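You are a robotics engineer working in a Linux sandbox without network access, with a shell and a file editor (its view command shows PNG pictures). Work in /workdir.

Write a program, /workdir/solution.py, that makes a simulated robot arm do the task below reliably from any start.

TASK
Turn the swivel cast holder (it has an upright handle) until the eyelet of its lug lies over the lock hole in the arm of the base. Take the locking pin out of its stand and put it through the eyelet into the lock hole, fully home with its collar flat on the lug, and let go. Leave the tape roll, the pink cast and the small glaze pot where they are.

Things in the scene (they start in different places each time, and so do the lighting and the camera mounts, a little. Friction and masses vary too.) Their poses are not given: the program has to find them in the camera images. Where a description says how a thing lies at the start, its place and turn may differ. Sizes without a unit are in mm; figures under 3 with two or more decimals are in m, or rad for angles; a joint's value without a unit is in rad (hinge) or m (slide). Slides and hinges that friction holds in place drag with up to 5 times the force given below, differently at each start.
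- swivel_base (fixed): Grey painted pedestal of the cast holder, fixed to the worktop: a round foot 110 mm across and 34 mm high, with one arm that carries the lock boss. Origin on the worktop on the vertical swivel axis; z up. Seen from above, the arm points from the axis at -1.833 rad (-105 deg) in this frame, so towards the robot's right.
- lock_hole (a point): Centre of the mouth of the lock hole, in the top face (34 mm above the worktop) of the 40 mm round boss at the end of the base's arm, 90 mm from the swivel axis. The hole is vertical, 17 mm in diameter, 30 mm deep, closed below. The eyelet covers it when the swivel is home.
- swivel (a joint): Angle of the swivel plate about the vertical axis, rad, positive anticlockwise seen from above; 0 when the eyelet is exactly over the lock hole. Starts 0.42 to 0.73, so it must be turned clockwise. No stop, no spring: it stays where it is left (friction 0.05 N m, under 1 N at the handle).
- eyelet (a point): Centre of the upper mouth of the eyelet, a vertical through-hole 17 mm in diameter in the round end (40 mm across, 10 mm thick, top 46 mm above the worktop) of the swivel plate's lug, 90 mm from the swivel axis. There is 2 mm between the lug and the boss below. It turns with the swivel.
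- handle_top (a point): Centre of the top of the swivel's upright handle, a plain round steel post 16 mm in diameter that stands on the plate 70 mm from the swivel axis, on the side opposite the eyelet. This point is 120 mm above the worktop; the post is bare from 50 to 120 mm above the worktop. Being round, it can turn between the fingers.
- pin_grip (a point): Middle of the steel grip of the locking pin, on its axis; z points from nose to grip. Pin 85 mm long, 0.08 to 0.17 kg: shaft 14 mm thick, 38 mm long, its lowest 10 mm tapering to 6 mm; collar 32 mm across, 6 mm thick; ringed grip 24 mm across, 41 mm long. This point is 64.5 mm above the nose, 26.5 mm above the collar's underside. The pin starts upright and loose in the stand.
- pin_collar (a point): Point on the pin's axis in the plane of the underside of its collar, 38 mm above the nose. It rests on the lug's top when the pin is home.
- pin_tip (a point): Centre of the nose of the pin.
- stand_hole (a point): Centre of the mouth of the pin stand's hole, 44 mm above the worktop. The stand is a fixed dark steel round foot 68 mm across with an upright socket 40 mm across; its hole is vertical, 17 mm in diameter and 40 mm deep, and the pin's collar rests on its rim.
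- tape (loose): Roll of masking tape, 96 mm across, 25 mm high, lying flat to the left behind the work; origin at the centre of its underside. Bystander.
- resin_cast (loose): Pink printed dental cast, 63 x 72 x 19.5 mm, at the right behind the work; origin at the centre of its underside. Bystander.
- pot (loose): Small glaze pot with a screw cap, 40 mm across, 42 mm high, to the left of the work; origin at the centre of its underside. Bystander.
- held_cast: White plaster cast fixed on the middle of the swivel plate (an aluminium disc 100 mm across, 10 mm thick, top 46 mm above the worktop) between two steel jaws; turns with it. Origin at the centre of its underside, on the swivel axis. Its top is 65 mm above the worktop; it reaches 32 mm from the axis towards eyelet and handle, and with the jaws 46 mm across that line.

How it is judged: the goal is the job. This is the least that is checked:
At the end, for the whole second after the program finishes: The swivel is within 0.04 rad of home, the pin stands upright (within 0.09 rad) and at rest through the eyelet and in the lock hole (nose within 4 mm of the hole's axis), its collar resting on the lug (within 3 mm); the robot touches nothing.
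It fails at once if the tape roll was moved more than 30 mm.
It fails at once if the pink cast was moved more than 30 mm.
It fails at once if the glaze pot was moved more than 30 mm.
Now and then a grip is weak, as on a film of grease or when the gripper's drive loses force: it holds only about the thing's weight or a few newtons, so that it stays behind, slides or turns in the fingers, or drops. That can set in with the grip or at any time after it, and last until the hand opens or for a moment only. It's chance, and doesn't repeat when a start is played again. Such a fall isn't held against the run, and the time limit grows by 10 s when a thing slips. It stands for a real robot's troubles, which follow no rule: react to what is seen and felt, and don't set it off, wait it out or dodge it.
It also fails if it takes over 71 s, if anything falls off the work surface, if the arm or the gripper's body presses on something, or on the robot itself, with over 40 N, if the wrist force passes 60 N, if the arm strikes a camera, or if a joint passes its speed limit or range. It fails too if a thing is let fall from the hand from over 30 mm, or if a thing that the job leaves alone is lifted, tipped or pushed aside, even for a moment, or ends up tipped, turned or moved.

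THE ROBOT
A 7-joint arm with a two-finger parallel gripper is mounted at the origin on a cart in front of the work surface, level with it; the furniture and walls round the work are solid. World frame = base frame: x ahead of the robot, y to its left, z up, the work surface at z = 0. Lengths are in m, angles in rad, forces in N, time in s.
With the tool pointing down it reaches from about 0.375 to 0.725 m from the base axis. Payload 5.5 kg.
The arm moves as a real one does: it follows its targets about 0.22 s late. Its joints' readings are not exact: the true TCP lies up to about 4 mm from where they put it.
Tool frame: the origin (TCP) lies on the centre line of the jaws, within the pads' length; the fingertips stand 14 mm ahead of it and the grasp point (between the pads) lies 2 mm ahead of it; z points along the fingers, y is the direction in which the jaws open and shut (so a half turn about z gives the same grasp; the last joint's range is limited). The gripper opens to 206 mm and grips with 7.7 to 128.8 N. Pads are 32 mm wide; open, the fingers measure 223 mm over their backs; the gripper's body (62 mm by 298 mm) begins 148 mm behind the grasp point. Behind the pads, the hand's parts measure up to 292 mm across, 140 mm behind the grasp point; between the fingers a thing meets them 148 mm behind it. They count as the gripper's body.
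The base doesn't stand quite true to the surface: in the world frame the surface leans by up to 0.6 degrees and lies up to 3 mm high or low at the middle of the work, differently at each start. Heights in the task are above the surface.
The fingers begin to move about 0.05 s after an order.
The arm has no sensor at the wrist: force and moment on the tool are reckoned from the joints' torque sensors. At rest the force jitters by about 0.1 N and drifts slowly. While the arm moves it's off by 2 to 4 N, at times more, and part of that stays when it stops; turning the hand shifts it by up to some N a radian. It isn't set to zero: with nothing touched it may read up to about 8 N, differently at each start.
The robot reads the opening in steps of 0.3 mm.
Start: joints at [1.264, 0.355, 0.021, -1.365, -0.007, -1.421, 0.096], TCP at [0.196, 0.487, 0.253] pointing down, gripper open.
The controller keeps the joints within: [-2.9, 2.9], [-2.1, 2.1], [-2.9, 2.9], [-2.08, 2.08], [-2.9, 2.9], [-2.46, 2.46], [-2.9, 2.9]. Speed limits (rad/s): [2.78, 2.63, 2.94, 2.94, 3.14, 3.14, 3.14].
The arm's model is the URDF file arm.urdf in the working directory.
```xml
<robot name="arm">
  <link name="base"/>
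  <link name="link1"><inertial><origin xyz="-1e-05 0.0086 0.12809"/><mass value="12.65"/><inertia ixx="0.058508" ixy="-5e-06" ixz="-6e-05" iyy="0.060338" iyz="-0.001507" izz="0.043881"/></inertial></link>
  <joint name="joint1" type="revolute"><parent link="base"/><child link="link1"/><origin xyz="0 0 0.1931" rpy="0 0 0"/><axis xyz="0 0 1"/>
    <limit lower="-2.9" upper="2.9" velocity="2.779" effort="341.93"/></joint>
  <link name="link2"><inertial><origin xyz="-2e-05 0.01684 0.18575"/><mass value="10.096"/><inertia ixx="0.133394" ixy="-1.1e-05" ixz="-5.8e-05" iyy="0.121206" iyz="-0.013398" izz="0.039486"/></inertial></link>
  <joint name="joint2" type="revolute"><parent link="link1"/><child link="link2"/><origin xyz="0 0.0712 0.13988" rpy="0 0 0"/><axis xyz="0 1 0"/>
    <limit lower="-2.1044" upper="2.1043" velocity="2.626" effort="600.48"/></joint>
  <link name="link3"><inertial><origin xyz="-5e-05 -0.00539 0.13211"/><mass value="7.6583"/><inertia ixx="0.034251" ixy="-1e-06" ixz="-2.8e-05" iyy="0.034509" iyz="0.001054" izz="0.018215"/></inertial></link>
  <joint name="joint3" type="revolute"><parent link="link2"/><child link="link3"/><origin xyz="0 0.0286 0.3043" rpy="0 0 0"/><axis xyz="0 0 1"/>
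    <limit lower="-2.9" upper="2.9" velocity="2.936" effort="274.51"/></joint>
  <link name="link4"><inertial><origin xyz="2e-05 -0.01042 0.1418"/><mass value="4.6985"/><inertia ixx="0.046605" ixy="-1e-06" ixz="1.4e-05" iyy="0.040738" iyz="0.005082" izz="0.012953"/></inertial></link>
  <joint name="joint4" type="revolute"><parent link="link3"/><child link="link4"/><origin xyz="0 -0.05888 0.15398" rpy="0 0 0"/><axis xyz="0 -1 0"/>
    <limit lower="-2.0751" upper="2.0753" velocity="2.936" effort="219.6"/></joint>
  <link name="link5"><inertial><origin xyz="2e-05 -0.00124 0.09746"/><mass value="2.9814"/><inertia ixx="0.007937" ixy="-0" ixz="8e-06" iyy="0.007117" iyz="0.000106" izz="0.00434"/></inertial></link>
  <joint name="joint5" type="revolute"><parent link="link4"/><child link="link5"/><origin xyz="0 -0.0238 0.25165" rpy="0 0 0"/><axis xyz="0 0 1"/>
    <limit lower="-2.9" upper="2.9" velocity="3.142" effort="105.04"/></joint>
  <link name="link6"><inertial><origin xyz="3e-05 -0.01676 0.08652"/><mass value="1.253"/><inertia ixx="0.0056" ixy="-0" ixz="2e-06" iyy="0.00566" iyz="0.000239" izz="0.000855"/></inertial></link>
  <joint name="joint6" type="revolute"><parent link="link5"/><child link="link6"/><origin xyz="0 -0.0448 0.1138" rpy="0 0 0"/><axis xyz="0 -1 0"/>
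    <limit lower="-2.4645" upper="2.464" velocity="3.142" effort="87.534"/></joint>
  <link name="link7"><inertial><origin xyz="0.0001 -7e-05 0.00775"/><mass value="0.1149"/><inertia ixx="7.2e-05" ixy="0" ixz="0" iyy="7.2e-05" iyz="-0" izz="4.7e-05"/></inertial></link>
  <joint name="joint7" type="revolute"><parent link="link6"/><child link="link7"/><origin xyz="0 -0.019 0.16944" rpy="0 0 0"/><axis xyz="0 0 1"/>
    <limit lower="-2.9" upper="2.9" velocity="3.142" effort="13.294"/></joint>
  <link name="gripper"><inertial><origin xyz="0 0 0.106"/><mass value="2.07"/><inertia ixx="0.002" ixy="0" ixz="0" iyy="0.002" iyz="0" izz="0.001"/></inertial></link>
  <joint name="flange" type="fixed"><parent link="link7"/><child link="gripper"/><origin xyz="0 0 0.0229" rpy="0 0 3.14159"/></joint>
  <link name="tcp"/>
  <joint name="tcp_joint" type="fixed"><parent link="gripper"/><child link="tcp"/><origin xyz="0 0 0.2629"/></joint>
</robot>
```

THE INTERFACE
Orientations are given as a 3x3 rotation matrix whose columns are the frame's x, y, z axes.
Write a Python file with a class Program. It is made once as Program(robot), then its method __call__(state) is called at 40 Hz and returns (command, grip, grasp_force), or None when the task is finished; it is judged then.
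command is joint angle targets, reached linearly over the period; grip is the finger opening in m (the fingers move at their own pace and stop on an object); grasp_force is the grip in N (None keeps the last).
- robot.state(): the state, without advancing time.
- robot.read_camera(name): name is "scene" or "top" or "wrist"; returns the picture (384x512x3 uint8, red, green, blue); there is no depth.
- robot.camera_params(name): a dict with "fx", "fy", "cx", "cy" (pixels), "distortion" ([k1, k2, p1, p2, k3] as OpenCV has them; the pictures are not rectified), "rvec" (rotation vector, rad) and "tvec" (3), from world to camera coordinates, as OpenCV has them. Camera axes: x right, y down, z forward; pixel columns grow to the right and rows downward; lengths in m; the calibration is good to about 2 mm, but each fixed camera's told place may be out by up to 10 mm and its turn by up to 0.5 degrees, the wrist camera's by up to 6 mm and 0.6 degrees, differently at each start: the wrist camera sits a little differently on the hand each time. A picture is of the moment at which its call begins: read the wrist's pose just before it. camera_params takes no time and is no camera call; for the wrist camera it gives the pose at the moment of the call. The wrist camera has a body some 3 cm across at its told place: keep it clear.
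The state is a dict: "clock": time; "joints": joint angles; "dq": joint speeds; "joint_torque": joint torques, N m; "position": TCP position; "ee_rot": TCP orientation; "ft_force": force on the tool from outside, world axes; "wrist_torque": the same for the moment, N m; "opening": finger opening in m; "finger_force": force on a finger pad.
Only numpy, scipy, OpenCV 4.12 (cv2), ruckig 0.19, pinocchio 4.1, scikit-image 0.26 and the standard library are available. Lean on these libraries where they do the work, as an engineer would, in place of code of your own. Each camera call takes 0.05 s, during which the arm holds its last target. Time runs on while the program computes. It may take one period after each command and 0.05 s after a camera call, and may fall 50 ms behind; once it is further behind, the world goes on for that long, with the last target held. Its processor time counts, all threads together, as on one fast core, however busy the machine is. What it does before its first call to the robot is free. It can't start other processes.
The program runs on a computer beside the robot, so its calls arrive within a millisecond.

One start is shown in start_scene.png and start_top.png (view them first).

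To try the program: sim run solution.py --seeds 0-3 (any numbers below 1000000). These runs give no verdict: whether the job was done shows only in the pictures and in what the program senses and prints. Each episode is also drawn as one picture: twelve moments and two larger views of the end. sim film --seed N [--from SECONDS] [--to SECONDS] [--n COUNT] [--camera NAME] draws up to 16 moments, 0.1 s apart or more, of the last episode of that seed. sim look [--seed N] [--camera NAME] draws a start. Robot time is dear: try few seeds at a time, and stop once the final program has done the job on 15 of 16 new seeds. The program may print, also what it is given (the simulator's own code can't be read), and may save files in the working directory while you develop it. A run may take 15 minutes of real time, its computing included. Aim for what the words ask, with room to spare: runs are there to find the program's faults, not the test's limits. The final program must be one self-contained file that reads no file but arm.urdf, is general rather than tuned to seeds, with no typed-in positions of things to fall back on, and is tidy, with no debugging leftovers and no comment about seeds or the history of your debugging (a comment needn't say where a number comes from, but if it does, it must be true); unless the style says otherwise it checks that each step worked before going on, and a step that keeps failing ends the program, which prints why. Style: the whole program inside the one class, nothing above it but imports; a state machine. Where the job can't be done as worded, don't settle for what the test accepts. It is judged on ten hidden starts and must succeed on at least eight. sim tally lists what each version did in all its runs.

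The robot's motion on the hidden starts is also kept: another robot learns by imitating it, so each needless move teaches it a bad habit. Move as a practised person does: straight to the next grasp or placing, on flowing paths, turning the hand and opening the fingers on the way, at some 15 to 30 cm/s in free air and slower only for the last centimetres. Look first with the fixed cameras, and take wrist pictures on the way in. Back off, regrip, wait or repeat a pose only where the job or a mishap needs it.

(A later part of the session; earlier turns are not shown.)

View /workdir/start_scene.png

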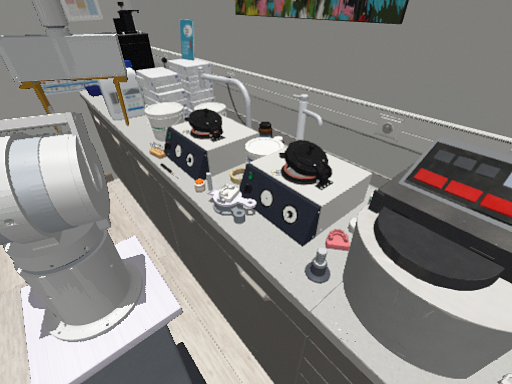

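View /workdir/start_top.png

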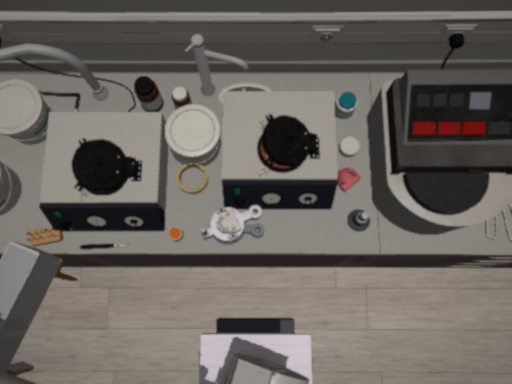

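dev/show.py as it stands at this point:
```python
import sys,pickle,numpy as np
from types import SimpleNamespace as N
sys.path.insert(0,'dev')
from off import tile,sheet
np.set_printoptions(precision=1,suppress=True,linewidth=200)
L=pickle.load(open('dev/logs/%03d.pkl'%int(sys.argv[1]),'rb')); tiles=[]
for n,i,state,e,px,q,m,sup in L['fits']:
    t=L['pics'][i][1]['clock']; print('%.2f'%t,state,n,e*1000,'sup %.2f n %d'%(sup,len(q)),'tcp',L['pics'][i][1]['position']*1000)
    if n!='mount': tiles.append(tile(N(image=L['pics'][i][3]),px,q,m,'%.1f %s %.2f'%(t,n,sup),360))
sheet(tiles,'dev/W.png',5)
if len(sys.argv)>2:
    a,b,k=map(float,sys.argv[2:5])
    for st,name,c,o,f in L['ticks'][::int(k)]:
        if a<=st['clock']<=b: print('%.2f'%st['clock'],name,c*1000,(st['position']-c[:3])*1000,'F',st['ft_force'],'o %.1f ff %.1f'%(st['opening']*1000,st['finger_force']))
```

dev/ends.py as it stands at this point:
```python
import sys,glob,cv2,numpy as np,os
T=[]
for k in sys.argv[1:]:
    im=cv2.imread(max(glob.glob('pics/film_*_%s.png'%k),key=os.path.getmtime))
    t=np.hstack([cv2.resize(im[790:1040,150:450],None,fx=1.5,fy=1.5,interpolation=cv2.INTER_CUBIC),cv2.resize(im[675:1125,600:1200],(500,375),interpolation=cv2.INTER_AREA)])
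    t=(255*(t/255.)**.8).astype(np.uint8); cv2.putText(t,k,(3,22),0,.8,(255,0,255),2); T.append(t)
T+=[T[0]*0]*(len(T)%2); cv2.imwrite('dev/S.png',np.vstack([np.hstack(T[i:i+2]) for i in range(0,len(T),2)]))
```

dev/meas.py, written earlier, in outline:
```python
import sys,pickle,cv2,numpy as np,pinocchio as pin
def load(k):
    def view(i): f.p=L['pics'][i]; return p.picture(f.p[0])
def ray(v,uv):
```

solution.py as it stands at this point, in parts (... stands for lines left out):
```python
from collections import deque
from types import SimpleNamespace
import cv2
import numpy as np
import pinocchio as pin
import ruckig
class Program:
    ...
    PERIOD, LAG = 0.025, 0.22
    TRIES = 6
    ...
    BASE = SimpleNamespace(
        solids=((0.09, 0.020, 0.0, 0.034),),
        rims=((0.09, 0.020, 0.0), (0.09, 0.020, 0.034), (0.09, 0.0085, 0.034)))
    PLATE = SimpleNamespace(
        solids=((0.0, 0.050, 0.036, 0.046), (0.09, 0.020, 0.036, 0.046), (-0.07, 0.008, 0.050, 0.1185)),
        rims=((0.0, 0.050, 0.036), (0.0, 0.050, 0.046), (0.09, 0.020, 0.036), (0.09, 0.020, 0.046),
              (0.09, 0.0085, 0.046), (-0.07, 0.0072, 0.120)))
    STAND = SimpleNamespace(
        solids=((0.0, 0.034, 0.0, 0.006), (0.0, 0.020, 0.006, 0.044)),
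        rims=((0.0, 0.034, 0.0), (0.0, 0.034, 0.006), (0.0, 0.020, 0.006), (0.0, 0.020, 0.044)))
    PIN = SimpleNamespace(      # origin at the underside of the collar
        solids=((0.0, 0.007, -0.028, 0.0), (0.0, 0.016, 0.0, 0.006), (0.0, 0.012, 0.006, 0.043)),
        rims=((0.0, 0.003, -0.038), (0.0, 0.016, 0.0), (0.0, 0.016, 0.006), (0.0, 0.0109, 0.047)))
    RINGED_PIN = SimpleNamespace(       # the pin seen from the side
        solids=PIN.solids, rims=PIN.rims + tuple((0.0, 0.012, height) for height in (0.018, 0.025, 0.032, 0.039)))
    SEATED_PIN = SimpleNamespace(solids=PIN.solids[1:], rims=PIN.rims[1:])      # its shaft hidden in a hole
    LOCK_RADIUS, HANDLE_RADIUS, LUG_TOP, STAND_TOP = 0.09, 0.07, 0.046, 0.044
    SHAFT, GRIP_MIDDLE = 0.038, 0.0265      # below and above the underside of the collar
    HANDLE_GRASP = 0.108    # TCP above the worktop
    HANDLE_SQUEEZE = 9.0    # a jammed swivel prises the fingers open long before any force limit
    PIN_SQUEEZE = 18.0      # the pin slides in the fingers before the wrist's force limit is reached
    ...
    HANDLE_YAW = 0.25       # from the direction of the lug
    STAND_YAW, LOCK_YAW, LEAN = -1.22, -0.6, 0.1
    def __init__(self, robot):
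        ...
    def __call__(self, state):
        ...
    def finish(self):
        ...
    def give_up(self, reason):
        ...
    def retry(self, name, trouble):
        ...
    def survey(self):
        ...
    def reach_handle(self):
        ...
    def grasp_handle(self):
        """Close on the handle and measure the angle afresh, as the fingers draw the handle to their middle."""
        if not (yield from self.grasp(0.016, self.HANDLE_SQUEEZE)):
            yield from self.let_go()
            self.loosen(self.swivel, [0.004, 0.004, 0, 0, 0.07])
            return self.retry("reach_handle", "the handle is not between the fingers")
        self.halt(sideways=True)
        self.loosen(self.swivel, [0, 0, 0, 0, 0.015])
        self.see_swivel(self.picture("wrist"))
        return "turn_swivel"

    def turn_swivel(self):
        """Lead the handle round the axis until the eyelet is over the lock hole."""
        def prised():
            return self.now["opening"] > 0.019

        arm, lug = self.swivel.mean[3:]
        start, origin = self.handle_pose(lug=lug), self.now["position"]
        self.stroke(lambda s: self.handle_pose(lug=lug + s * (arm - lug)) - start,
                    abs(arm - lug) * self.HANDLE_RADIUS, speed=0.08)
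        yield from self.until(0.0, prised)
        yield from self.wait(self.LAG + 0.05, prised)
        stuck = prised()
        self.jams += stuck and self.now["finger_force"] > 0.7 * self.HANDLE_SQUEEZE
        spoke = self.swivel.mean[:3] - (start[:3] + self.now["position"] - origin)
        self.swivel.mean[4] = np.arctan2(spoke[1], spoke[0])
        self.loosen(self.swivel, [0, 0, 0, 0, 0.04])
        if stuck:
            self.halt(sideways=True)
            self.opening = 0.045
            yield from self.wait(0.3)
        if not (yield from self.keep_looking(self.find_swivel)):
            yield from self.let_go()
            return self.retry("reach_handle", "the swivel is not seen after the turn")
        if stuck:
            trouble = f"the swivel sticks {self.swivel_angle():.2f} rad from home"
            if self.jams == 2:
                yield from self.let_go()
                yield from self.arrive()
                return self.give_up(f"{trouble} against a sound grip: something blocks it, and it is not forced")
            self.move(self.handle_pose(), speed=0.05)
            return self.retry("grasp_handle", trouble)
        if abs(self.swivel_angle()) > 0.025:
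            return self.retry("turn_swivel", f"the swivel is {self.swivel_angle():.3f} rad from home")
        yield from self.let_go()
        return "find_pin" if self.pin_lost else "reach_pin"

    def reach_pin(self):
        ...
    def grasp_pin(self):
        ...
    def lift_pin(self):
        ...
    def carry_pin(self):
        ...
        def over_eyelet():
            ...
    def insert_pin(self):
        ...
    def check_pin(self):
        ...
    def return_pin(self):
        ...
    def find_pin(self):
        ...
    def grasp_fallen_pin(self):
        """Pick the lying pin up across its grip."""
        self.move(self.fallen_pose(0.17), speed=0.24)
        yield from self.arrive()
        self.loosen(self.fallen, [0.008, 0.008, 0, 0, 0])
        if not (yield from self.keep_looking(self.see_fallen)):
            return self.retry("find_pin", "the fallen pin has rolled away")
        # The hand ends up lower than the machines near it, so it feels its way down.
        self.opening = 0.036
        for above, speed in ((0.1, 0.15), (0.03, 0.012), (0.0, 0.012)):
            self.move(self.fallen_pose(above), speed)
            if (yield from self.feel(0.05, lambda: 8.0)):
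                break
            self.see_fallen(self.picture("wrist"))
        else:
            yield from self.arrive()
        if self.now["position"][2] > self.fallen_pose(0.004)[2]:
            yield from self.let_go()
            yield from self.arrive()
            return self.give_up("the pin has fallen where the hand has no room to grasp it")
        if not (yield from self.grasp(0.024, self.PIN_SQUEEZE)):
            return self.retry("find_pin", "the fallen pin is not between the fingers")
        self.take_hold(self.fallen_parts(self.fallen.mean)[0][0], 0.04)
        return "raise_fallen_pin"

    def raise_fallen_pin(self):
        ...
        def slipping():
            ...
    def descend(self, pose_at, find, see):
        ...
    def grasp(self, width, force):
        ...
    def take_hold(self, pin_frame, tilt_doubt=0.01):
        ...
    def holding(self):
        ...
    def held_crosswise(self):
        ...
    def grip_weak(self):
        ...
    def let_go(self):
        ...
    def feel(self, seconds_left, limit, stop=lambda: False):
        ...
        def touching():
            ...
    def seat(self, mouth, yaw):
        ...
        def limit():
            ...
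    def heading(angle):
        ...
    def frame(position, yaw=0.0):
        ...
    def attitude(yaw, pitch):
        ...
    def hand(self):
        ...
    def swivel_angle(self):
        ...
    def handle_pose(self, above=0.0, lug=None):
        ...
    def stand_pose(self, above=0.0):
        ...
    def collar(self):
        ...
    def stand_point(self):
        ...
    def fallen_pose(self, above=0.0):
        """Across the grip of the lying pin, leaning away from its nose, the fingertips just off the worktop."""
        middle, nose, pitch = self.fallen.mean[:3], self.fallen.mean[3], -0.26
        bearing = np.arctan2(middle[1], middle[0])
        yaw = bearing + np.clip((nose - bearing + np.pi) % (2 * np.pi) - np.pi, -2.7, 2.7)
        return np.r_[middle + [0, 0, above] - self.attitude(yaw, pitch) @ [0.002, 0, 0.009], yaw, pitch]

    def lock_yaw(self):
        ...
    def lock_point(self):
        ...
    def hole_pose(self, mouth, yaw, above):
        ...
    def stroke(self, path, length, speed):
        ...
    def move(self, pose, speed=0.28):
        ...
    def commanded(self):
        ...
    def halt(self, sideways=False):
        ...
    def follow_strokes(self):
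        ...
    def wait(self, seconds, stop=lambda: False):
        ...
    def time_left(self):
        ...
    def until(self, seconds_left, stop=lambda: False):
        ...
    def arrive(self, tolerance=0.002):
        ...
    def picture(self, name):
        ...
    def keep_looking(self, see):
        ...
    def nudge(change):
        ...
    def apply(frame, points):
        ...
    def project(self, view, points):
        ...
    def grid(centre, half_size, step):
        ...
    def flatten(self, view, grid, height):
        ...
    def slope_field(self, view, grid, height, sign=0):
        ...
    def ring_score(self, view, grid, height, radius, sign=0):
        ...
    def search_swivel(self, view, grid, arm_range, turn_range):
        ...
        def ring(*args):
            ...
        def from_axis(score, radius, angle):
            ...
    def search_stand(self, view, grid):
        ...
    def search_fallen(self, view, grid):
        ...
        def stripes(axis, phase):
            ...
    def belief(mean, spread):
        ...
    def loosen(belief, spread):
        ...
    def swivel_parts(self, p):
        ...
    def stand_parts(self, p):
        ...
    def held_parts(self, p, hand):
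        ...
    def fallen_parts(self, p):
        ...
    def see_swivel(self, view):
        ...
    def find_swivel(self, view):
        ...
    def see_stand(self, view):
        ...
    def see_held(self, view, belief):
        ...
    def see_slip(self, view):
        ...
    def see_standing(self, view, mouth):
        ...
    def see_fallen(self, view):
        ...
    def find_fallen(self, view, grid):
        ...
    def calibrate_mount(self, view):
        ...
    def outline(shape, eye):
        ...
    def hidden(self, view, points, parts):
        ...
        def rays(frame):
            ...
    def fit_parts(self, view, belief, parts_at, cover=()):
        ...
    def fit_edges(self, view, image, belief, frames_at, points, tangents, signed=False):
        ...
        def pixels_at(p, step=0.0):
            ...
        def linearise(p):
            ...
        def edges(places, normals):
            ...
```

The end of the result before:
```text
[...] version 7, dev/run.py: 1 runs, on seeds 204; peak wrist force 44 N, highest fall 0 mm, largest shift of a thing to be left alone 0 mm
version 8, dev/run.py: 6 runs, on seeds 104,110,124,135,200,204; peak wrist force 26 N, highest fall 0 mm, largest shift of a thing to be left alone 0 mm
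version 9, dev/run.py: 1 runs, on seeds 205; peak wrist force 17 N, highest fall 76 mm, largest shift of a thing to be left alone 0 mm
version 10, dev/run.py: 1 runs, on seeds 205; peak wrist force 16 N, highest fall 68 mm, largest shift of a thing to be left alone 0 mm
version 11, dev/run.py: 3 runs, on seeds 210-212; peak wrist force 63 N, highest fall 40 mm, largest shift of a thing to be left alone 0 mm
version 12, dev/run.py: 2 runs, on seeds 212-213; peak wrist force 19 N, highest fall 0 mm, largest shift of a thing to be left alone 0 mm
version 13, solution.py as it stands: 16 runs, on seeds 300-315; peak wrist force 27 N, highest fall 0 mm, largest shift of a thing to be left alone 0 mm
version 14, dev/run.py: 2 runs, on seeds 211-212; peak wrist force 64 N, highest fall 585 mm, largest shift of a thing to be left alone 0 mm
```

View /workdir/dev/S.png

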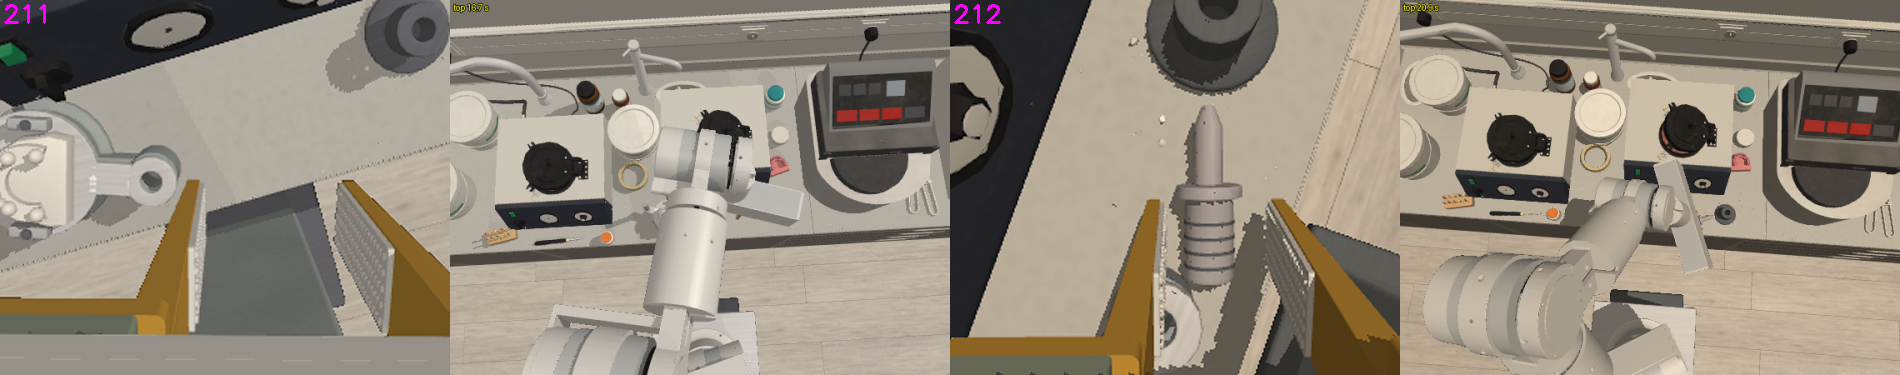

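```bash
cd /workdir && python dev/show.py 28 20.2 21 1 | grep -v -e "find_pin other" -e reach_ | cut -c1-170
```

```text
0.00 survey mount [ 1.8 -5.3 -2.1  4.6  1.2  2.5] sup 0.98 n 112 tcp [195.4 486.9 252.1]
3.73 grasp_handle swivel [  456.1   -12.1    -0.2 -1890.6 -1356.2] sup 0.71 n 368 tcp [441.2  55.4 109. ]
4.75 turn_swivel swivel [  455.4   -11.8    -0.2 -1889.8 -1909.8] sup 0.64 n 300 tcp [478.4  54.  107.2]
7.88 grasp_pin held [ -1.2   0.2   0.9 105.7] sup 0.78 n 64 tcp [ 446.7 -239.1   71.1]
8.50 lift_pin other [-0.7  0.3 -1.4 97.1] sup 0.76 n 63 tcp [ 445.2 -237.6   93.5]
8.50 lift_pin held [-1.2  0.3  0.6 95.6] sup 0.84 n 63 tcp [ 445.2 -237.6   93.5]
10.62 find_pin swivel [  454.8   -10.1    -0.3 -1889.8 -1905.1] sup 0.76 n 376 tcp [ 416.2 -138.4  231.4]
12.62 grasp_fallen_pin fallen [  413.5  -138.7    13.1 -1222.6    85.3] sup 0.72 n 308 tcp [ 411.6 -130.6  192.4]
13.43 grasp_fallen_pin fallen [  413.8  -138.1    12.4 -1225.     79. ] sup 0.74 n 304 tcp [ 410.4 -135.7  137.3]
19.43 grasp_fallen_pin fallen [  413.6  -137.6    12.4 -1215.3    86.7] sup 0.78 n 302 tcp [ 412.7 -135.1   53.5]
20.20 grasp_fallen_pin [  412.3  -134.     42.1 -1222.3  -260. ] [ 0.5 -1.9  3.8] F [ -3.5 -18.   17.6] o 35.9 ff 7.0
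20.23 grasp_fallen_pin [  412.3  -133.9    41.8 -1222.2  -260. ] [ 0.6 -1.9  3.8] F [ -3.3 -18.   18. ] o 35.9 ff 7.2
20.25 grasp_fallen_pin [  412.3  -133.9    41.5 -1222.1  -260. ] [ 0.6 -2.   3.8] F [ -3.3 -18.   18.4] o 35.9 ff 7.3
20.27 grasp_fallen_pin [  412.3  -133.9    41.2 -1222.   -260. ] [ 0.6 -2.   3.9] F [ -3.  -18.4  18.7] o 35.9 ff 7.5
20.30 grasp_fallen_pin [  412.3  -133.9    40.9 -1221.9  -260. ] [ 0.7 -2.1  3.9] F [ -2.9 -18.3  19.4] o 35.9 ff 7.6
20.32 grasp_fallen_pin [  412.3  -133.9    40.6 -1221.8  -260. ] [ 0.7 -2.1  3.9] F [ -3.1 -18.5  19.7] o 35.9 ff 7.8
20.35 grasp_fallen_pin [  412.3  -133.9    40.3 -1221.7  -260. ] [ 0.8 -2.1  3.9] F [ -3.6 -18.2  20.2] o 35.9 ff 8.0
20.38 grasp_fallen_pin [  412.3  -133.9    40.  -1221.6  -260. ] [ 0.8 -2.2  4. ] F [ -3.7 -18.2  20.9] o 35.9 ff 8.1
20.40 grasp_fallen_pin [  412.3  -133.9    39.7 -1221.5  -260. ] [ 0.8 -2.2  4. ] F [ -4.2 -18.4  21.3] o 35.9 ff 8.4
20.43 grasp_fallen_pin [  412.3  -133.9    39.4 -1221.4  -260. ] [ 0.9 -2.3  4. ] F [ -4.4 -18.6  21.7] o 35.9 ff 8.6
20.45 grasp_fallen_pin [  412.3  -133.9    39.1 -1221.3  -260. ] [ 0.9 -2.3  4.1] F [ -4.6 -18.8  22.3] o 35.9 ff 8.9
20.48 grasp_fallen_pin [  412.3  -133.9    38.8 -1221.2  -260. ] [ 1.  -2.4  4.1] F [ -4.7 -19.4  22.7] o 35.9 ff 9.1
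20.50 grasp_fallen_pin [  412.3  -133.9    38.5 -1221.1  -260. ] [ 1.  -2.4  4.2] F [ -4.9 -19.7  23. ] o 35.9 ff 9.4
20.52 grasp_fallen_pin [  412.3  -133.9    38.2 -1221.   -260. ] [ 1.1 -2.5  4.2] F [ -5.3 -19.9  23.5] o 35.9 ff 9.6
20.55 grasp_fallen_pin [  412.3  -133.9    37.9 -1220.9  -260. ] [ 1.2 -2.5  4.2] F [ -5.3 -20.1  24.1] o 35.9 ff 9.9
20.57 grasp_fallen_pin [  412.3  -133.9    37.6 -1220.8  -260. ] [ 1.2 -2.6  4.3] F [ -5.7 -20.6  24.9] o 35.9 ff 10.1
20.60 grasp_fallen_pin [  412.3  -133.9    37.3 -1220.7  -260. ] [ 1.3 -2.7  4.3] F [ -5.4 -20.8  25.5] o 35.9 ff 10.4
20.62 grasp_fallen_pin [  412.3  -133.9    37.  -1220.6  -260. ] [ 1.3 -2.7  4.4] F [ -5.5 -20.9  26.1] o 35.9 ff 10.6
20.65 grasp_fallen_pin [  412.2  -133.9    36.7 -1220.5  -260. ] [ 1.4 -2.8  4.4] F [ -5.5 -21.3  27. ] o 35.9 ff 10.9
20.68 grasp_fallen_pin [  412.2  -133.9    43.  -1220.5  -260. ] [ 1.4 -2.8 -2.1] F [ -5.8 -21.4  27.6] o 35.9 ff 11.1
20.70 grasp_fallen_pin [  412.2  -133.9    43.  -1220.5  -260. ] [ 1.4 -2.9 -2.3] F [ -6.  -21.6  28.2] o 35.9 ff 11.4
20.73 grasp_fallen_pin [  412.2  -133.9    43.  -1220.5  -260. ] [ 1.5 -2.9 -2.6] F [ -6.1 -21.7  28.9] o 35.9 ff 11.6
20.75 grasp_fallen_pin [  412.2  -133.9    43.  -1220.5  -260. ] [ 1.5 -3.  -2.8] F [ -5.  -21.9  28.8] o 35.9 ff 11.8
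20.77 grasp_fallen_pin [  412.2  -133.9    40.9 -1220.5  -260. ] [ 1.5 -3.  -0.8] F [ -4.2 -21.6  28.5] o 35.9 ff 11.8
20.80 grasp_fallen_pin [  412.2  -133.9    40.9 -1220.5  -260. ] [ 1.5 -3.  -0.8] F [ -4.3 -21.7  28.5] o 35.9 ff 11.7
20.82 grasp_fallen_pin [  412.2  -133.9    40.9 -1220.5  -260. ] [ 1.5 -3.  -0.8] F [ -4.2 -21.8  28.5] o 35.9 ff 11.7
20.85 grasp_fallen_pin [  412.2  -133.9    40.9 -1220.5  -260. ] [ 1.2 -3.1 -0.9] F [-15.9 -32.9  27.7] o 37.7 ff 16.1
```

```bash
cd /workdir && python - <<'E'
s=open('solution.py').read()
def rep(a,b):
    global s
    assert s.count(a)==1,(s.count(a),a)
    s=s.replace(a,b)
rep("""        \"\"\"Pick the lying pin up across its grip.\"\"\"
""","""        \"\"\"Pick the lying pin up across its grip.\"\"\"
        def limit():
            return 0.0 if self.now["finger_force"] > 2.0 else 8.0

""")
rep("""        # The hand ends up lower than the machines near it, so it feels its way down.
""","""        # The hand ends up lower than the things near it, so it feels its way down with wrist and fingers.
""")
rep("self.feel(0.05, lambda: 8.0)","self.feel(0.05, limit)")
rep("""            yield from self.let_go()
            yield from self.arrive()
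            return self.give_up("the pin has fallen where""","""            self.move(self.goal + [0, 0, 0.06, 0, 0], speed=0.1)
            yield from self.arrive()
            return self.give_up("the pin has fallen where""")
open('solution.py','w').write(s)
E
diff dev/v3.py solution.py
python - <<'E'
import pickle
for k in (24,28,25):
    T=pickle.load(open('/workdir/dev/logs/%03d.pkl'%k,'rb'))['ticks']
    print(k,[t[0]['clock'] for t in T if t[1]=='carry_pin'][0],[ (round(t[0]['clock'],3)) for t in T if t[3]==.032][:1], 'max ff in open descent', [round(t[0]['finger_force'],1) for t in T if t[1]=='grasp_fallen_pin' and t[3]>0][::25])
E
cat > dev/drop3.py <<'E'
    def tamper(self,r):
        if self.running.__name__=='carry_pin' and not hasattr(self,'t0'): self.t0=self.now['clock']+.37
        if hasattr(self,'t0') and self.t0<self.now['clock']<self.t0+.2: return r[0],.032,r[2]
        return r
E
```

```text
291a292,294
>         def limit():
>             return 0.0 if self.now["finger_force"] > 2.0 else 8.0
> 
297c300
<         # The hand ends up lower than the machines near it, so it feels its way down.
---
>         # The hand ends up lower than the things near it, so it feels its way down with wrist and fingers.
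301c304
<             if (yield from self.feel(0.05, lambda: 8.0)):
---
>             if (yield from self.feel(0.05, limit)):
307c310
<             yield from self.let_go()
---
>             self.move(self.goal + [0, 0, 0.06, 0, 0], speed=0.1)
24 9.1083 [9.958] max ff in open descent [0.0, 0.0, 0.0, 0.0, 0.0, 0.0, 0.0, 0.0]
28 8.5 [8.975] max ff in open descent [0.0, 0.0, 0.0, 0.0, 0.0, 0.0, 0.0, 0.0, 0.0, 0.0, 0.0, 0.0, 0.6, 3.9, 6.2, 11.1]
25 8.7833 [9.208] max ff in open descent [0.0, 0.0, 0.0, 0.0, 0.0, 0.0, 0.0, 0.0, 0.0, 0.0]
```

```bash
cd /workdir && sed -i "s/self.t0=self.now\['clock'\]+.37/self.t0=self.now['clock']+(.41 if self.swivel.mean[1]>.04 else .46)/" dev/drop3.py && python dev/mk.py dev/drop3.py; sim run dev/run.py --seeds 211-212 | grep -v drawn && python dev/ends.py 211 212
```

View /workdir/dev/S.png

```text
seed 211: ran (25.23 s, 0.86 s of it while the program computed)
  peaks (forces smoothed over 0.04 s; joint_speed as a share of its limit): {'wrist_N': 19.39, 'joint_speed': 0.6}
  printed:
    9.3 s: the pin has dropped; going to find_pin
    Stopped: the pin has fallen where the hand has no room to grasp it
    log dev/logs/031.pkl
seed 212: ran (22.14 s, 1.29 s of it while the program computed)
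  peaks (forces smoothed over 0.04 s; joint_speed as a share of its limit): {'wrist_N': 18.81, 'joint_speed': 0.57}
  printed:
    9.3 s: the pin has dropped; going to find_pin
    Stopped: the pin has fallen where the hand has no room to grasp it
    log dev/logs/030.pkl
2 run
```

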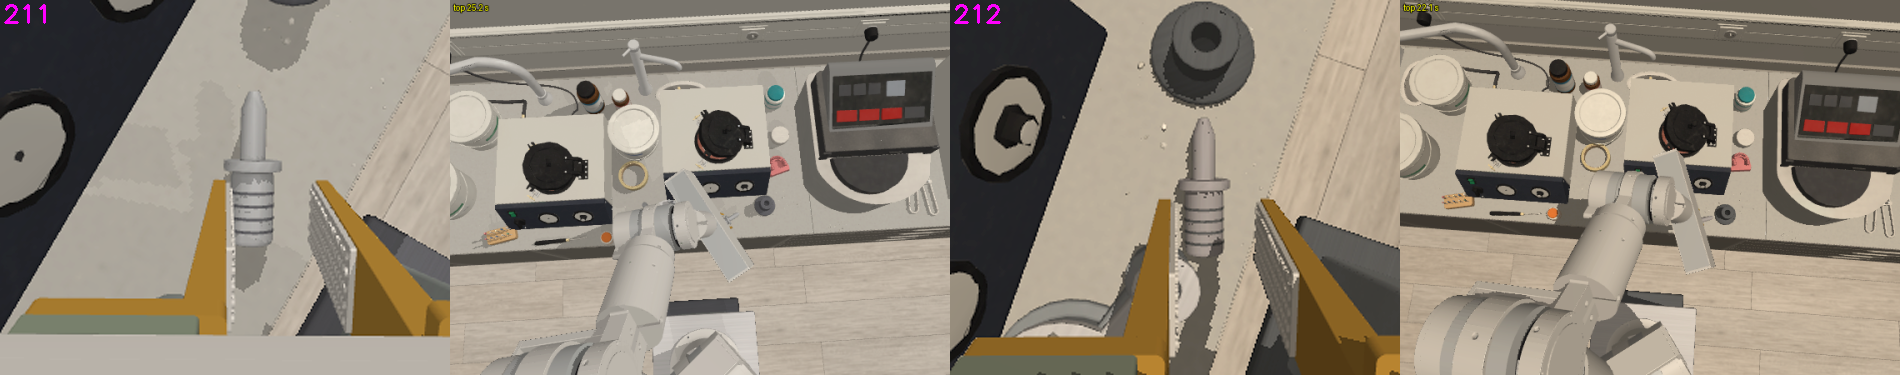

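```bash
cd /workdir && python dev/show.py 31 21.5 24.5 2 | grep -v -e "find_pin other" -e reach_ | cut -c1-170; python dev/show.py 22 | grep "fallen "
```

```text
0.00 survey mount [ 0.4  2.1 -2.  -1.   0.3 -3.4] sup 1.00 n 112 tcp [195.4 486.9 252.1]
3.55 grasp_handle swivel [  457.     85.9    -2.1 -1913.5 -1257.1] sup 0.72 n 360 tcp [436.3 152.1 106.8]
4.70 turn_swivel swivel [  456.4    86.1    -1.9 -1913.6 -1919.7] sup 0.62 n 292 tcp [481.1 152.1 105. ]
8.18 grasp_pin held [ -0.6   0.2   1.  107.5] sup 0.89 n 61 tcp [ 476.1 -223.2   67.4]
8.80 lift_pin other [-0.3  0.2 -0.3 95.5] sup 0.84 n 61 tcp [ 474.3 -221.8   89.8]
8.80 lift_pin held [-0.6  0.2  0.9 98.2] sup 0.84 n 61 tcp [ 474.3 -221.8   89.8]
10.82 find_pin swivel [  456.5    86.9    -2.  -1914.4 -1924.5] sup 0.74 n 367 tcp [430.  -79.8 231.2]
12.86 grasp_fallen_pin fallen [  418.    -83.7    10.8 -1055.7    80.9] sup 0.76 n 311 tcp [415.5 -78.4 189.7]
13.66 grasp_fallen_pin fallen [  417.9   -83.1    10.4 -1060.8    77.5] sup 0.76 n 288 tcp [414.5 -81.7 134.4]
19.63 grasp_fallen_pin fallen [  417.7   -82.5    10.  -1053.5    79.5] sup 0.79 n 308 tcp [415.9 -79.4  51. ]
22.28 grasp_fallen_pin fallen [  419.1   -82.     10.3 -1025.6    74.1] sup 0.49 n 233 tcp [428.4 -75.9  24.4]
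21.51 grasp_fallen_pin [  415.6   -78.9    27.  -1055.6  -260. ] [5.4 1.2 4.5] F [-4.4 -0.6  0.5] o 35.9 ff 0.0
21.56 grasp_fallen_pin [  415.6   -78.9    26.4 -1055.5  -260. ] [5.9 1.3 4.7] F [-4.8 -0.9  0.3] o 35.9 ff 0.0
21.61 grasp_fallen_pin [  415.6   -78.9    25.8 -1055.3  -260. ] [6.4 1.4 4.8] F [-4.8 -1.2 -0. ] o 35.9 ff 0.0
21.66 grasp_fallen_pin [  415.6   -78.9    25.2 -1055.2  -260. ] [6.9 1.5 5. ] F [-5.3 -0.9 -0.6] o 35.9 ff 0.0
21.71 grasp_fallen_pin [  415.6   -78.9    24.6 -1055.   -260. ] [7.4 1.6 5.1] F [-5.5 -1.6 -0.1] o 35.9 ff 0.1
21.76 grasp_fallen_pin [  415.6   -78.9    24.  -1054.9  -260. ] [7.9 1.7 5.3] F [-6.4 -1.5  0.3] o 35.9 ff 0.2
21.81 grasp_fallen_pin [  415.6   -78.9    23.4 -1054.7  -260. ] [8.4 1.8 5.4] F [-6.7 -1.4  0.6] o 35.9 ff 0.3
21.86 grasp_fallen_pin [  415.6   -78.9    22.8 -1054.6  -260. ] [8.9 1.9 5.6] F [-6.7 -1.4  0.8] o 35.9 ff 0.4
21.91 grasp_fallen_pin [  415.6   -78.8    22.2 -1054.5  -260. ] [9.4 2.  5.7] F [-6.8 -1.4  1.3] o 35.9 ff 0.5
21.96 grasp_fallen_pin [  415.6   -78.8    21.6 -1054.3  -260. ] [9.8 2.1 5.8] F [-6.5 -1.3  1.4] o 35.9 ff 0.4
22.01 grasp_fallen_pin [  415.6   -78.8    21.  -1054.2  -260. ] [10.1  2.2  5.9] F [-6.4 -1.5  1.3] o 35.9 ff 0.4
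22.06 grasp_fallen_pin [  415.6   -78.8    20.4 -1054.   -260. ] [10.6  2.3  6.1] F [-6.1 -1.7  1.5] o 35.9 ff 0.4
22.11 grasp_fallen_pin [  415.6   -78.8    19.8 -1053.9  -260. ] [11.1  2.4  6.2] F [-5.7 -2.1  1.4] o 35.9 ff 0.3
22.16 grasp_fallen_pin [  415.6   -78.8    19.2 -1053.7  -260. ] [11.6  2.6  6.3] F [-5.3 -2.6  1.1] o 35.9 ff 0.3
22.21 grasp_fallen_pin [  415.6   -78.8    18.6 -1053.6  -260. ] [12.1  2.7  6.5] F [-5.7 -2.8  1. ] o 35.9 ff 0.3
22.26 grasp_fallen_pin [  415.6   -78.8    18.2 -1053.5  -260. ] [12.6  2.8  6.4] F [-6.  -2.3  0.5] o 35.9 ff 0.2
22.36 grasp_fallen_pin [  415.6   -78.8    18.2 -1053.5  -260. ] [13.6  3.1  5.5] F [-6.2 -1.9  0.4] o 35.9 ff 0.0
22.41 grasp_fallen_pin [  415.6   -78.8    18.2 -1053.5  -260. ] [14.   3.2  5.1] F [-5.5 -2.   0.2] o 35.9 ff 0.0
22.46 grasp_fallen_pin [  415.6   -78.8    18.2 -1053.5  -260. ] [14.2  3.3  4.8] F [-5.6 -2.1 -0.2] o 35.9 ff 0.0
22.51 grasp_fallen_pin [  415.6   -78.8    18.2 -1053.5  -260. ] [14.3  3.3  4.6] F [-5.2 -2.6 -0.5] o 35.9 ff 0.0
22.56 grasp_fallen_pin [  415.6   -78.8    18.2 -1053.5  -260. ] [14.5  3.3  4.5] F [-5.3 -3.  -0.5] o 35.9 ff 0.0
22.61 grasp_fallen_pin [  415.6   -78.8    18.2 -1053.5  -260. ] [14.6  3.3  4.5] F [-5.3 -2.7 -0.3] o 35.9 ff 0.0
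22.66 grasp_fallen_pin [  415.6   -78.8    18.2 -1053.5  -260. ] [14.6  3.3  4.5] F [-5.3 -2.8 -0.4] o 35.9 ff 0.0
22.71 grasp_fallen_pin [  415.6   -78.8    18.2 -1053.5  -260. ] [14.7  3.4  4.5] F [-5.2 -2.8 -0.2] o 35.9 ff 0.0
22.76 grasp_fallen_pin [  415.6   -78.8    18.2 -1053.5  -260. ] [14.7  3.4  4.5] F [-5.3 -2.8 -0.2] o 35.9 ff 0.0
22.81 grasp_fallen_pin [  415.6   -78.8    18.2 -1053.5  -260. ] [14.7  3.4  4.5] F [-5.2 -2.7 -0. ] o 35.9 ff 0.0
22.86 grasp_fallen_pin [  415.6   -78.8    18.2 -1053.5  -260. ] [14.8  3.4  4.5] F [-5.2 -2.8 -0.3] o 35.9 ff 0.0
22.91 grasp_fallen_pin [  415.6   -78.8    18.3 -1053.5  -260. ] [14.8  3.4  4.4] F [-5.1 -2.8 -0.2] o 35.9 ff 0.0
22.96 grasp_fallen_pin [  415.6   -78.8    19.2 -1053.5  -260. ] [14.8  3.4  3.5] F [-5.2 -2.8 -0.1] o 35.9 ff 0.0
23.01 grasp_fallen_pin [  415.6   -78.8    21.6 -1053.5  -260. ] [14.8  3.4  1.1] F [-5.2 -2.8 -0.2] o 35.9 ff 0.0
23.06 grasp_fallen_pin [  415.6   -78.8    25.5 -1053.5  -260. ] [14.8  3.4 -2.8] F [-5.2 -2.7 -0.2] o 35.9 ff 0.0
23.11 grasp_fallen_pin [  415.6   -78.8    30.3 -1053.5  -260. ] [14.8  3.4 -7.6] F [-5.2 -2.7 -0.3] o 35.9 ff 0.0
23.16 grasp_fallen_pin [  415.6   -78.8    35.3 -1053.5  -260. ] [ 14.7   3.4 -12.6] F [-3.9 -2.9 -0.3] o 35.9 ff 0.0
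23.21 grasp_fallen_pin [  415.6   -78.8    40.3 -1053.5  -260. ] [ 12.9   3.5 -17.5] F [-2.1 -2.1 -1.1] o 35.9 ff 0.0
23.26 grasp_fallen_pin [  415.6   -78.8    45.3 -1053.5  -260. ] [  9.2   3.2 -21.2] F [-2.9 -1.  -2.7] o 35.9 ff 0.0
23.31 grasp_fallen_pin [  415.6   -78.8    50.3 -1053.5  -260. ] [  5.6   2.  -23.3] F [-3.8 -2.  -3.2] o 35.9 ff 0.0
23.36 grasp_fallen_pin [  415.6   -78.8    55.3 -1053.5  -260. ] [  2.3   0.5 -24.3] F [-2.6 -2.8 -3.5] o 35.9 ff 0.0
23.41 grasp_fallen_pin [  415.6   -78.8    60.3 -1053.5  -260. ] [ -0.5  -0.6 -24.6] F [-3.2 -2.7 -4.4] o 35.9 ff 0.0
23.46 grasp_fallen_pin [  415.6   -78.8    65.3 -1053.5  -260. ] [ -2.1  -1.1 -24.6] F [-4.2 -3.  -4.5] o 35.9 ff 0.0
23.51 grasp_fallen_pin [  415.6   -78.8    70.2 -1053.5  -260. ] [ -2.2  -0.9 -24.2] F [-3.8 -3.4 -1.9] o 35.9 ff 0.0
23.56 grasp_fallen_pin [  415.6   -78.8    74.3 -1053.5  -260. ] [ -1.3  -0.3 -22.9] F [-3.4 -3.7 -2.6] o 35.9 ff 0.0
23.61 grasp_fallen_pin [  415.6   -78.8    76.9 -1053.5  -260. ] [ -0.1   0.3 -20.2] F [-2.8 -2.3 -1.8] o 35.9 ff 0.0
23.66 grasp_fallen_pin [  415.6   -78.8    78.  -1053.5  -260. ] [  0.9   0.8 -16.1] F [-3.2 -2.1 -1.8] o 35.9 ff 0.0
23.71 grasp_fallen_pin [  415.6   -78.8    78.2 -1053.5  -260. ] [  1.5   1.  -11.5] F [-4.  -1.  -2.3] o 35.9 ff 0.0
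23.76 grasp_fallen_pin [  415.6   -78.8    78.2 -1053.5  -260. ] [ 1.8  1.1 -7.5] F [-4.3 -1.1 -1.9] o 35.9 ff 0.0
23.81 grasp_fallen_pin [  415.6   -78.8    78.2 -1053.5  -260. ] [ 1.9  1.  -4.4] F [-3.  -2.2 -2. ] o 35.9 ff 0.0
23.86 grasp_fallen_pin [  415.6   -78.8    78.2 -1053.5  -260. ] [ 1.7  1.  -2.5] F [-3.1 -2.6 -2. ] o 35.9 ff 0.0
23.91 grasp_fallen_pin [  415.6   -78.8    78.2 -1053.5  -260. ] [ 1.2  0.8 -1.5] F [-2.9 -2.5 -2.9] o 35.9 ff 0.0
15.28 grasp_fallen_pin fallen [ 426.3 -190.4   12.6  205.5   99.5] sup 0.65 n 307 tcp [ 420.9 -192.7  189.5]
16.08 grasp_fallen_pin fallen [ 426.  -190.2   12.9  201.4  110.5] sup 0.69 n 307 tcp [ 420.2 -192.7  136.4]
18.56 grasp_fallen_pin fallen [ 426.7 -189.6   13.3  210.5  118.4] sup 0.66 n 302 tcp [ 421.9 -191.    56.5]
19.88 grasp_fallen_pin fallen [ 427.1 -189.3   13.6  211.   121.8] sup 0.77 n 300 tcp [ 422.4 -190.5   26.1]
```

```bash
cd /workdir && python - <<'E'
s=open('solution.py').read()
def rep(a,b):
    global s
    assert s.count(a)==1,(s.count(a),a)
    s=s.replace(a,b)
rep("""        middle, nose, pitch = self.fallen.mean[:3], self.fallen.mean[3], -0.26
        bearing = np.arctan2(middle[1], middle[0])
        yaw = bearing + np.clip((nose - bearing + np.pi) % (2 * np.pi) - np.pi, -2.7, 2.7)
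""","""        middle, nose = self.fallen.mean[:3], self.fallen.mean[3]
        bearing = np.arctan2(middle[1], middle[0])
        yaw = bearing + np.clip((nose - bearing + np.pi) % (2 * np.pi) - np.pi, -2.7, 2.7)
        room = np.hypot(*middle[:2]) - self.INNER_REACH
        pitch = -np.clip(room / (self.WRIST_LENGTH * max(np.cos(yaw - bearing), 0.01)), 0.08, 0.26)
""")
rep("""    TRIES = 6
""","""    TRIES = 6
    INNER_REACH, WRIST_LENGTH = 0.375, 0.455    # the wrist comes no nearer to the base axis; from wrist to TCP
""")
open('solution.py','w').write(s)
E
cat > dev/lim.py <<'E'
import sys; sys.path.insert(0,'dev')
from meas import *
np.set_printoptions(precision=2,suppress=True,linewidth=200)
lim=np.array([2.9,2.1,2.9,2.08,2.9,2.46,2.9])
for k in (0,1,2,3,4,5,6,9,10,11,12,15,17,19,26,27,22,25,31):
    T=pickle.load(open('dev/logs/%03d.pkl'%k,'rb'))['ticks']; q=np.array([t[0]['joints'] for t in T]); print(k,(lim-abs(q)).min(0))
L,p,view=load(31); q0=[t[0]['joints'] for t in L['ticks'] if t[1]=='grasp_fallen_pin'][0]; g0=[t[2] for t in L['ticks'] if t[1]=='grasp_fallen_pin'][0]
for mid,nose in (((.418,-.083),-1.05),((.415,-.08),-.2),((.41,-.2),-.4),((.44,-.15),2.5),((.44,-.15),-2.8)):
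    p.joints=q0.copy(); p.goal=g0.copy(); p.strokes=[]; p.fallen=p.belief([*mid,.011,nose,.08],[1]*5); p.swivel=p.belief([.456,.086 if mid[1]>-.1 else -.03,-.002,-1.91,-1.91],[1]*5)
    Q=[]
    def go(pose,sp):
        p.move(pose,sp)
        while p.strokes: p.follow_strokes(); Q.append(p.joints.copy())
    go(p.fallen_pose(.17),.24); go(p.fallen_pose(),.1); pitch=p.goal[4]
    p.held=p.belief([.002,0,.009,-(np.pi/2+.1+pitch)],[1]*4)
    go(np.r_[p.goal[:2],.2,p.goal[3:]],.2); go(np.r_[p.lock_point()[:2],.22,p.lock_yaw(),0],.24); go(p.hole_pose(p.lock_point(),p.lock_yaw(),.088),.13); go(p.hole_pose(p.lock_point(),p.lock_yaw(),0),.1)
    Q=np.array(Q); H=p.data.oMf[p.tcp]; v=view(3); cam=H.act(v.hand.actInv(v.camera.translation))
    print(mid,nose,'lean %.2f'%pitch,'margin',(lim-abs(Q)).min(0),'speed %.2f'%(abs(np.diff(Q,axis=0)).max()/.025),'cam',cam,'wrist',p.data.oMi[6].translation)
E
python dev/lim.py
```

```text
0 [1.64 1.41 2.21 0.31 2.46 1.04 1.44]
1 [1.64 1.31 2.19 0.37 2.44 1.04 1.54]
2 [1.64 1.25 2.2  0.32 2.46 1.04 1.45]
3 [1.64 1.34 2.25 0.32 2.48 1.04 1.28]
4 [1.64 1.39 2.19 0.33 2.47 1.04 1.52]
5 [1.64 1.43 2.24 0.2  2.47 1.04 1.13]
6 [1.64 1.47 2.22 0.18 2.48 1.04 1.42]
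9 [1.64 1.41 2.23 0.19 2.47 1.04 1.38]
10 [1.64 1.44 2.22 0.22 2.48 1.04 1.5 ]
11 [1.64 1.43 2.21 0.2  2.46 1.04 1.39]
12 [1.64 1.41 2.21 0.2  2.48 1.04 1.49]
15 [1.64 1.43 2.2  0.26 2.46 1.04 1.45]
17 [1.64 1.46 2.23 0.2  2.49 1.04 1.36]
19 [1.64 1.38 2.25 0.23 2.48 1.04 1.32]
26 [1.64 1.46 2.21 0.17 2.47 1.04 1.39]
27 [1.64 1.44 2.24 0.2  2.49 1.04 1.29]
22 [1.64 0.91 2.21 0.   1.81 0.8  0.88]
25 [1.64 0.89 2.05 0.03 1.73 0.75 0.98]
31 [1.64 1.43 2.17 0.   2.48 1.04 1.16]
(0.418, -0.083) -1.05 lean -0.17 margin [1.89 0.79 2.03 0.07 1.75 0.71 0.92] speed 1.66 cam [ 0.29 -0.22  0.01] wrist [ 0.17 -0.38  0.11]
(0.415, -0.08) -0.2 lean -0.10 margin [1.86 0.73 2.05 0.04 1.75 0.69 0.9 ] speed 1.42 cam [ 0.29 -0.22 -0.01] wrist [ 0.17 -0.39  0.07]
(0.41, -0.2) -0.4 lean -0.18 margin [1.72 0.79 1.96 0.05 1.76 0.64 1.1 ] speed 1.48 cam [ 0.26 -0.31  0.01] wrist [ 0.12 -0.46  0.11]
(0.44, -0.15) 2.5 lean -0.26 margin [1.76 0.86 1.94 0.27 1.75 0.68 0.15] speed 1.56 cam [ 0.26 -0.32  0.03] wrist [ 0.12 -0.46  0.15]
(0.44, -0.15) -2.8 lean -0.26 margin [1.75 0.87 1.97 0.27 1.76 0.69 0.63] speed 1.24 cam [ 0.26 -0.32  0.03] wrist [ 0.12 -0.46  0.15]
```

```bash
cd /workdir && python dev/mk.py dev/drop3.py; sim run dev/run.py --seeds 211 | grep -v drawn; sim run solution.py --seeds 316-320 | grep -v drawn && python dev/ends.py 211 316 317 318 319 320
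```

View /workdir/dev/S.png

```text
seed 211: ran (32.0 s, 0.92 s of it while the program computed)
  peaks (forces smoothed over 0.04 s; joint_speed as a share of its limit): {'wrist_N': 19.39, 'joint_speed': 0.48}
  printed:
    9.3 s: the pin has dropped; going to find_pin
    Done: the swivel is home and locked.
    log dev/logs/032.pkl
1 run
seed 316: ran (14.65 s, 0.2 s of it while the program computed)
  peaks (forces smoothed over 0.04 s; joint_speed as a share of its limit): {'wrist_N': 20.77, 'joint_speed': 0.3}
  printed:
    Done: the swivel is home and locked.
seed 317: ran (16.66 s, 0.26 s of it while the program computed)
  peaks (forces smoothed over 0.04 s; joint_speed as a share of its limit): {'wrist_N': 37.21, 'joint_speed': 0.28}
  printed:
    8.8 s: the pin slips as it is lifted; going to return_pin
    Done: the swivel is home and locked.
seed 318: ran (14.62 s, 0.2 s of it while the program computed)
  peaks (forces smoothed over 0.04 s; joint_speed as a share of its limit): {'wrist_N': 18.05, 'joint_speed': 0.3}
  printed:
    Done: the swivel is home and locked.
seed 319: ran (14.02 s, 0.23 s of it while the program computed)
  peaks (forces smoothed over 0.04 s; joint_speed as a share of its limit): {'wrist_N': 17.99, 'joint_speed': 0.28}
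  printed:
    Done: the swivel is home and locked.
seed 320: ran (14.74 s, 0.27 s of it while the program computed)
  peaks (forces smoothed over 0.04 s; joint_speed as a share of its limit): {'wrist_N': 17.79, 'joint_speed': 0.29}
  printed:
    Done: the swivel is home and locked.
5 run
```

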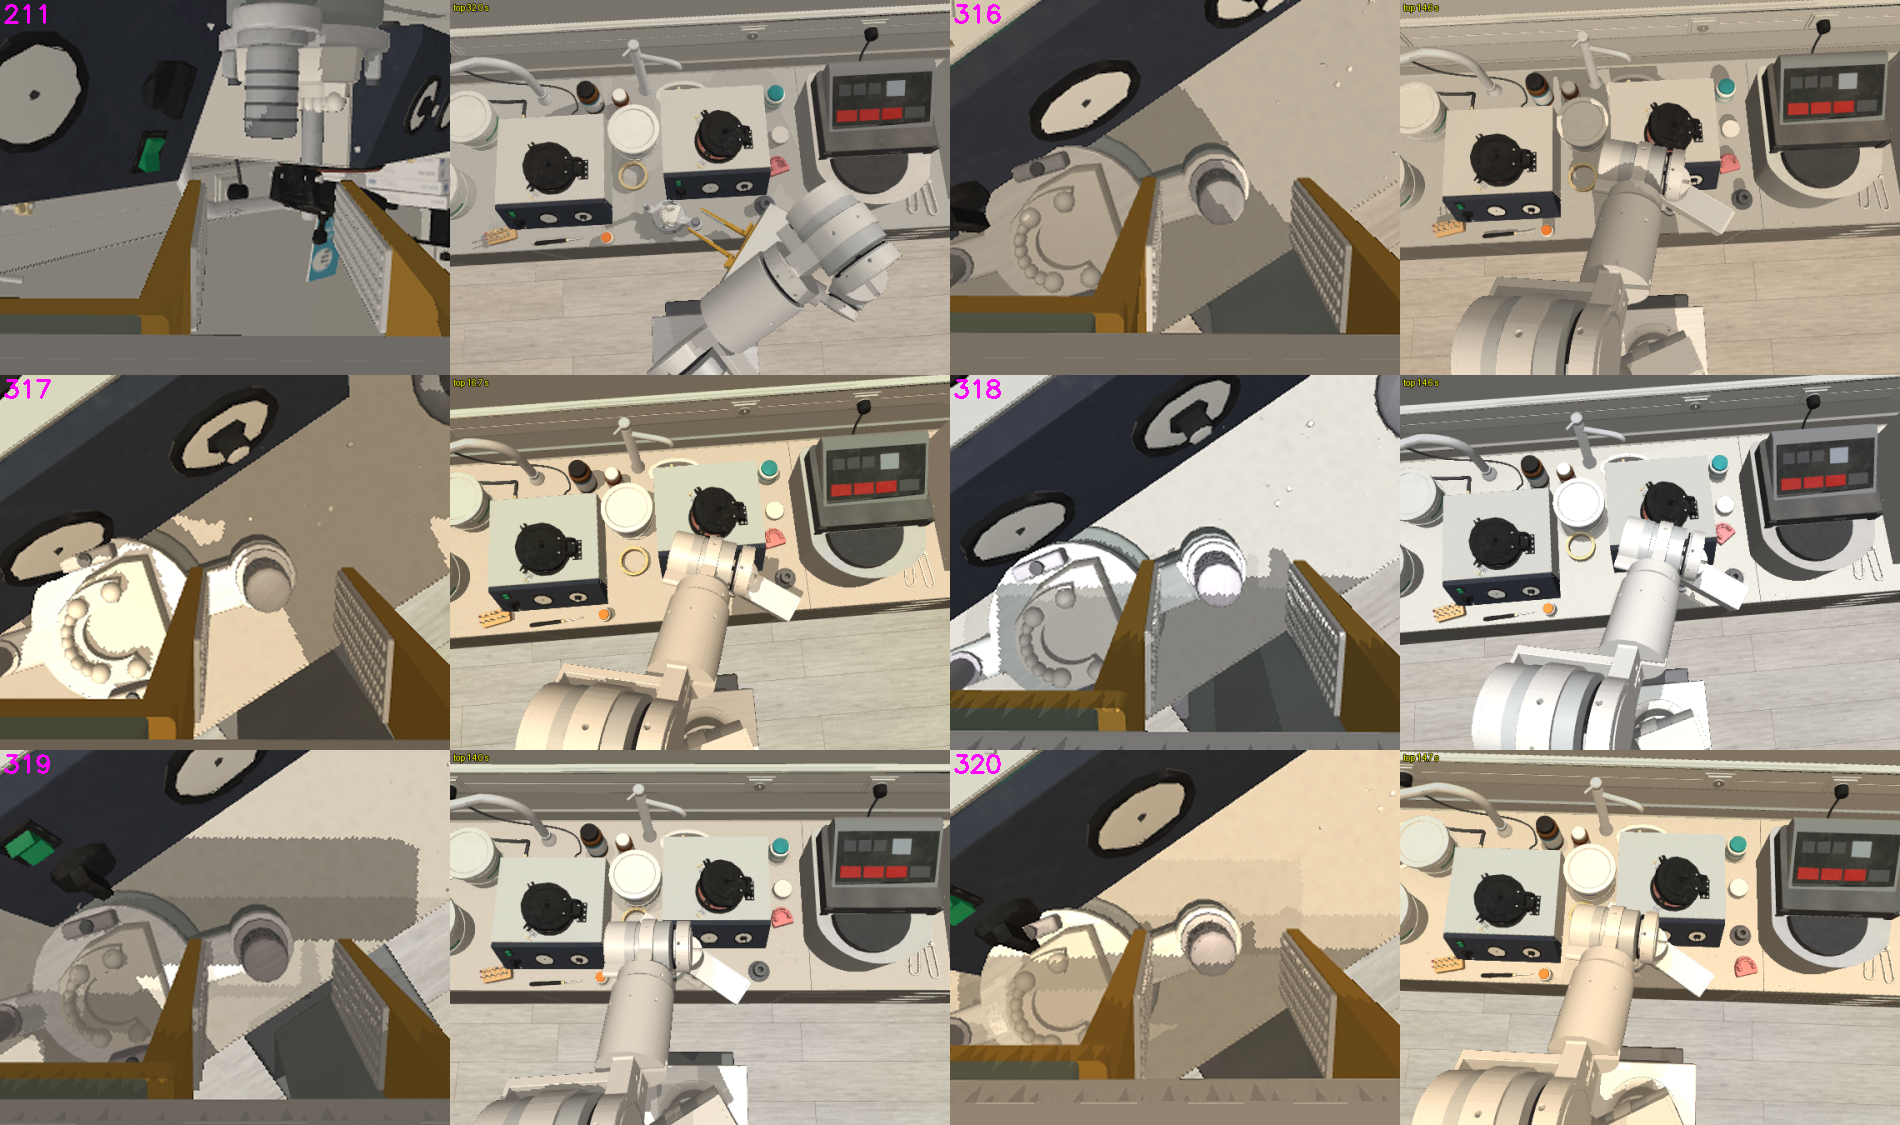

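```bash
cd /workdir && sim tally | tail -7; awk 'length>120' solution.py; grep -n -i -E "seed|debug|dbg|todo|open\(|pickle" solution.py; python - <<'E'
import ast,re
s=open('solution.py').read(); t=ast.parse(s)
print([type(n).__name__ for n in t.body], len(s.splitlines()))
c=t.body[-1]
names=[n.name for n in c.body if isinstance(n,ast.FunctionDef)]+[x.id for n in c.body if isinstance(n,ast.Assign) for x in ast.walk(n.targets[0]) if isinstance(x,ast.Name)]
print('unused:',[n for n in names if not n.startswith('__') and len(re.findall(r'\b'+n+r'\b',s))<2])
E
```

```text
version 11, dev/run.py: 3 runs, on seeds 210-212; peak wrist force 63 N, highest fall 40 mm, largest shift of a thing to be left alone 0 mm
version 12, dev/run.py: 2 runs, on seeds 212-213; peak wrist force 19 N, highest fall 0 mm, largest shift of a thing to be left alone 0 mm
version 13, solution.py: 16 runs, on seeds 300-315; peak wrist force 27 N, highest fall 0 mm, largest shift of a thing to be left alone 0 mm
version 14, dev/run.py: 2 runs, on seeds 211-212; peak wrist force 64 N, highest fall 585 mm, largest shift of a thing to be left alone 0 mm
version 15, dev/run.py: 2 runs, on seeds 211-212; peak wrist force 19 N, highest fall 42 mm, largest shift of a thing to be left alone 0 mm
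version 16, dev/run.py: 1 runs, on seeds 211; peak wrist force 19 N, highest fall 40 mm, largest shift of a thing to be left alone 0 mm
version 17, solution.py as it stands: 5 runs, on seeds 316-320; peak wrist force 37 N, highest fall 0 mm, largest shift of a thing to be left alone 0 mm
['ImportFrom', 'ImportFrom', 'Import', 'Import', 'Import', 'Import', 'ClassDef'] 892
unused: []
```

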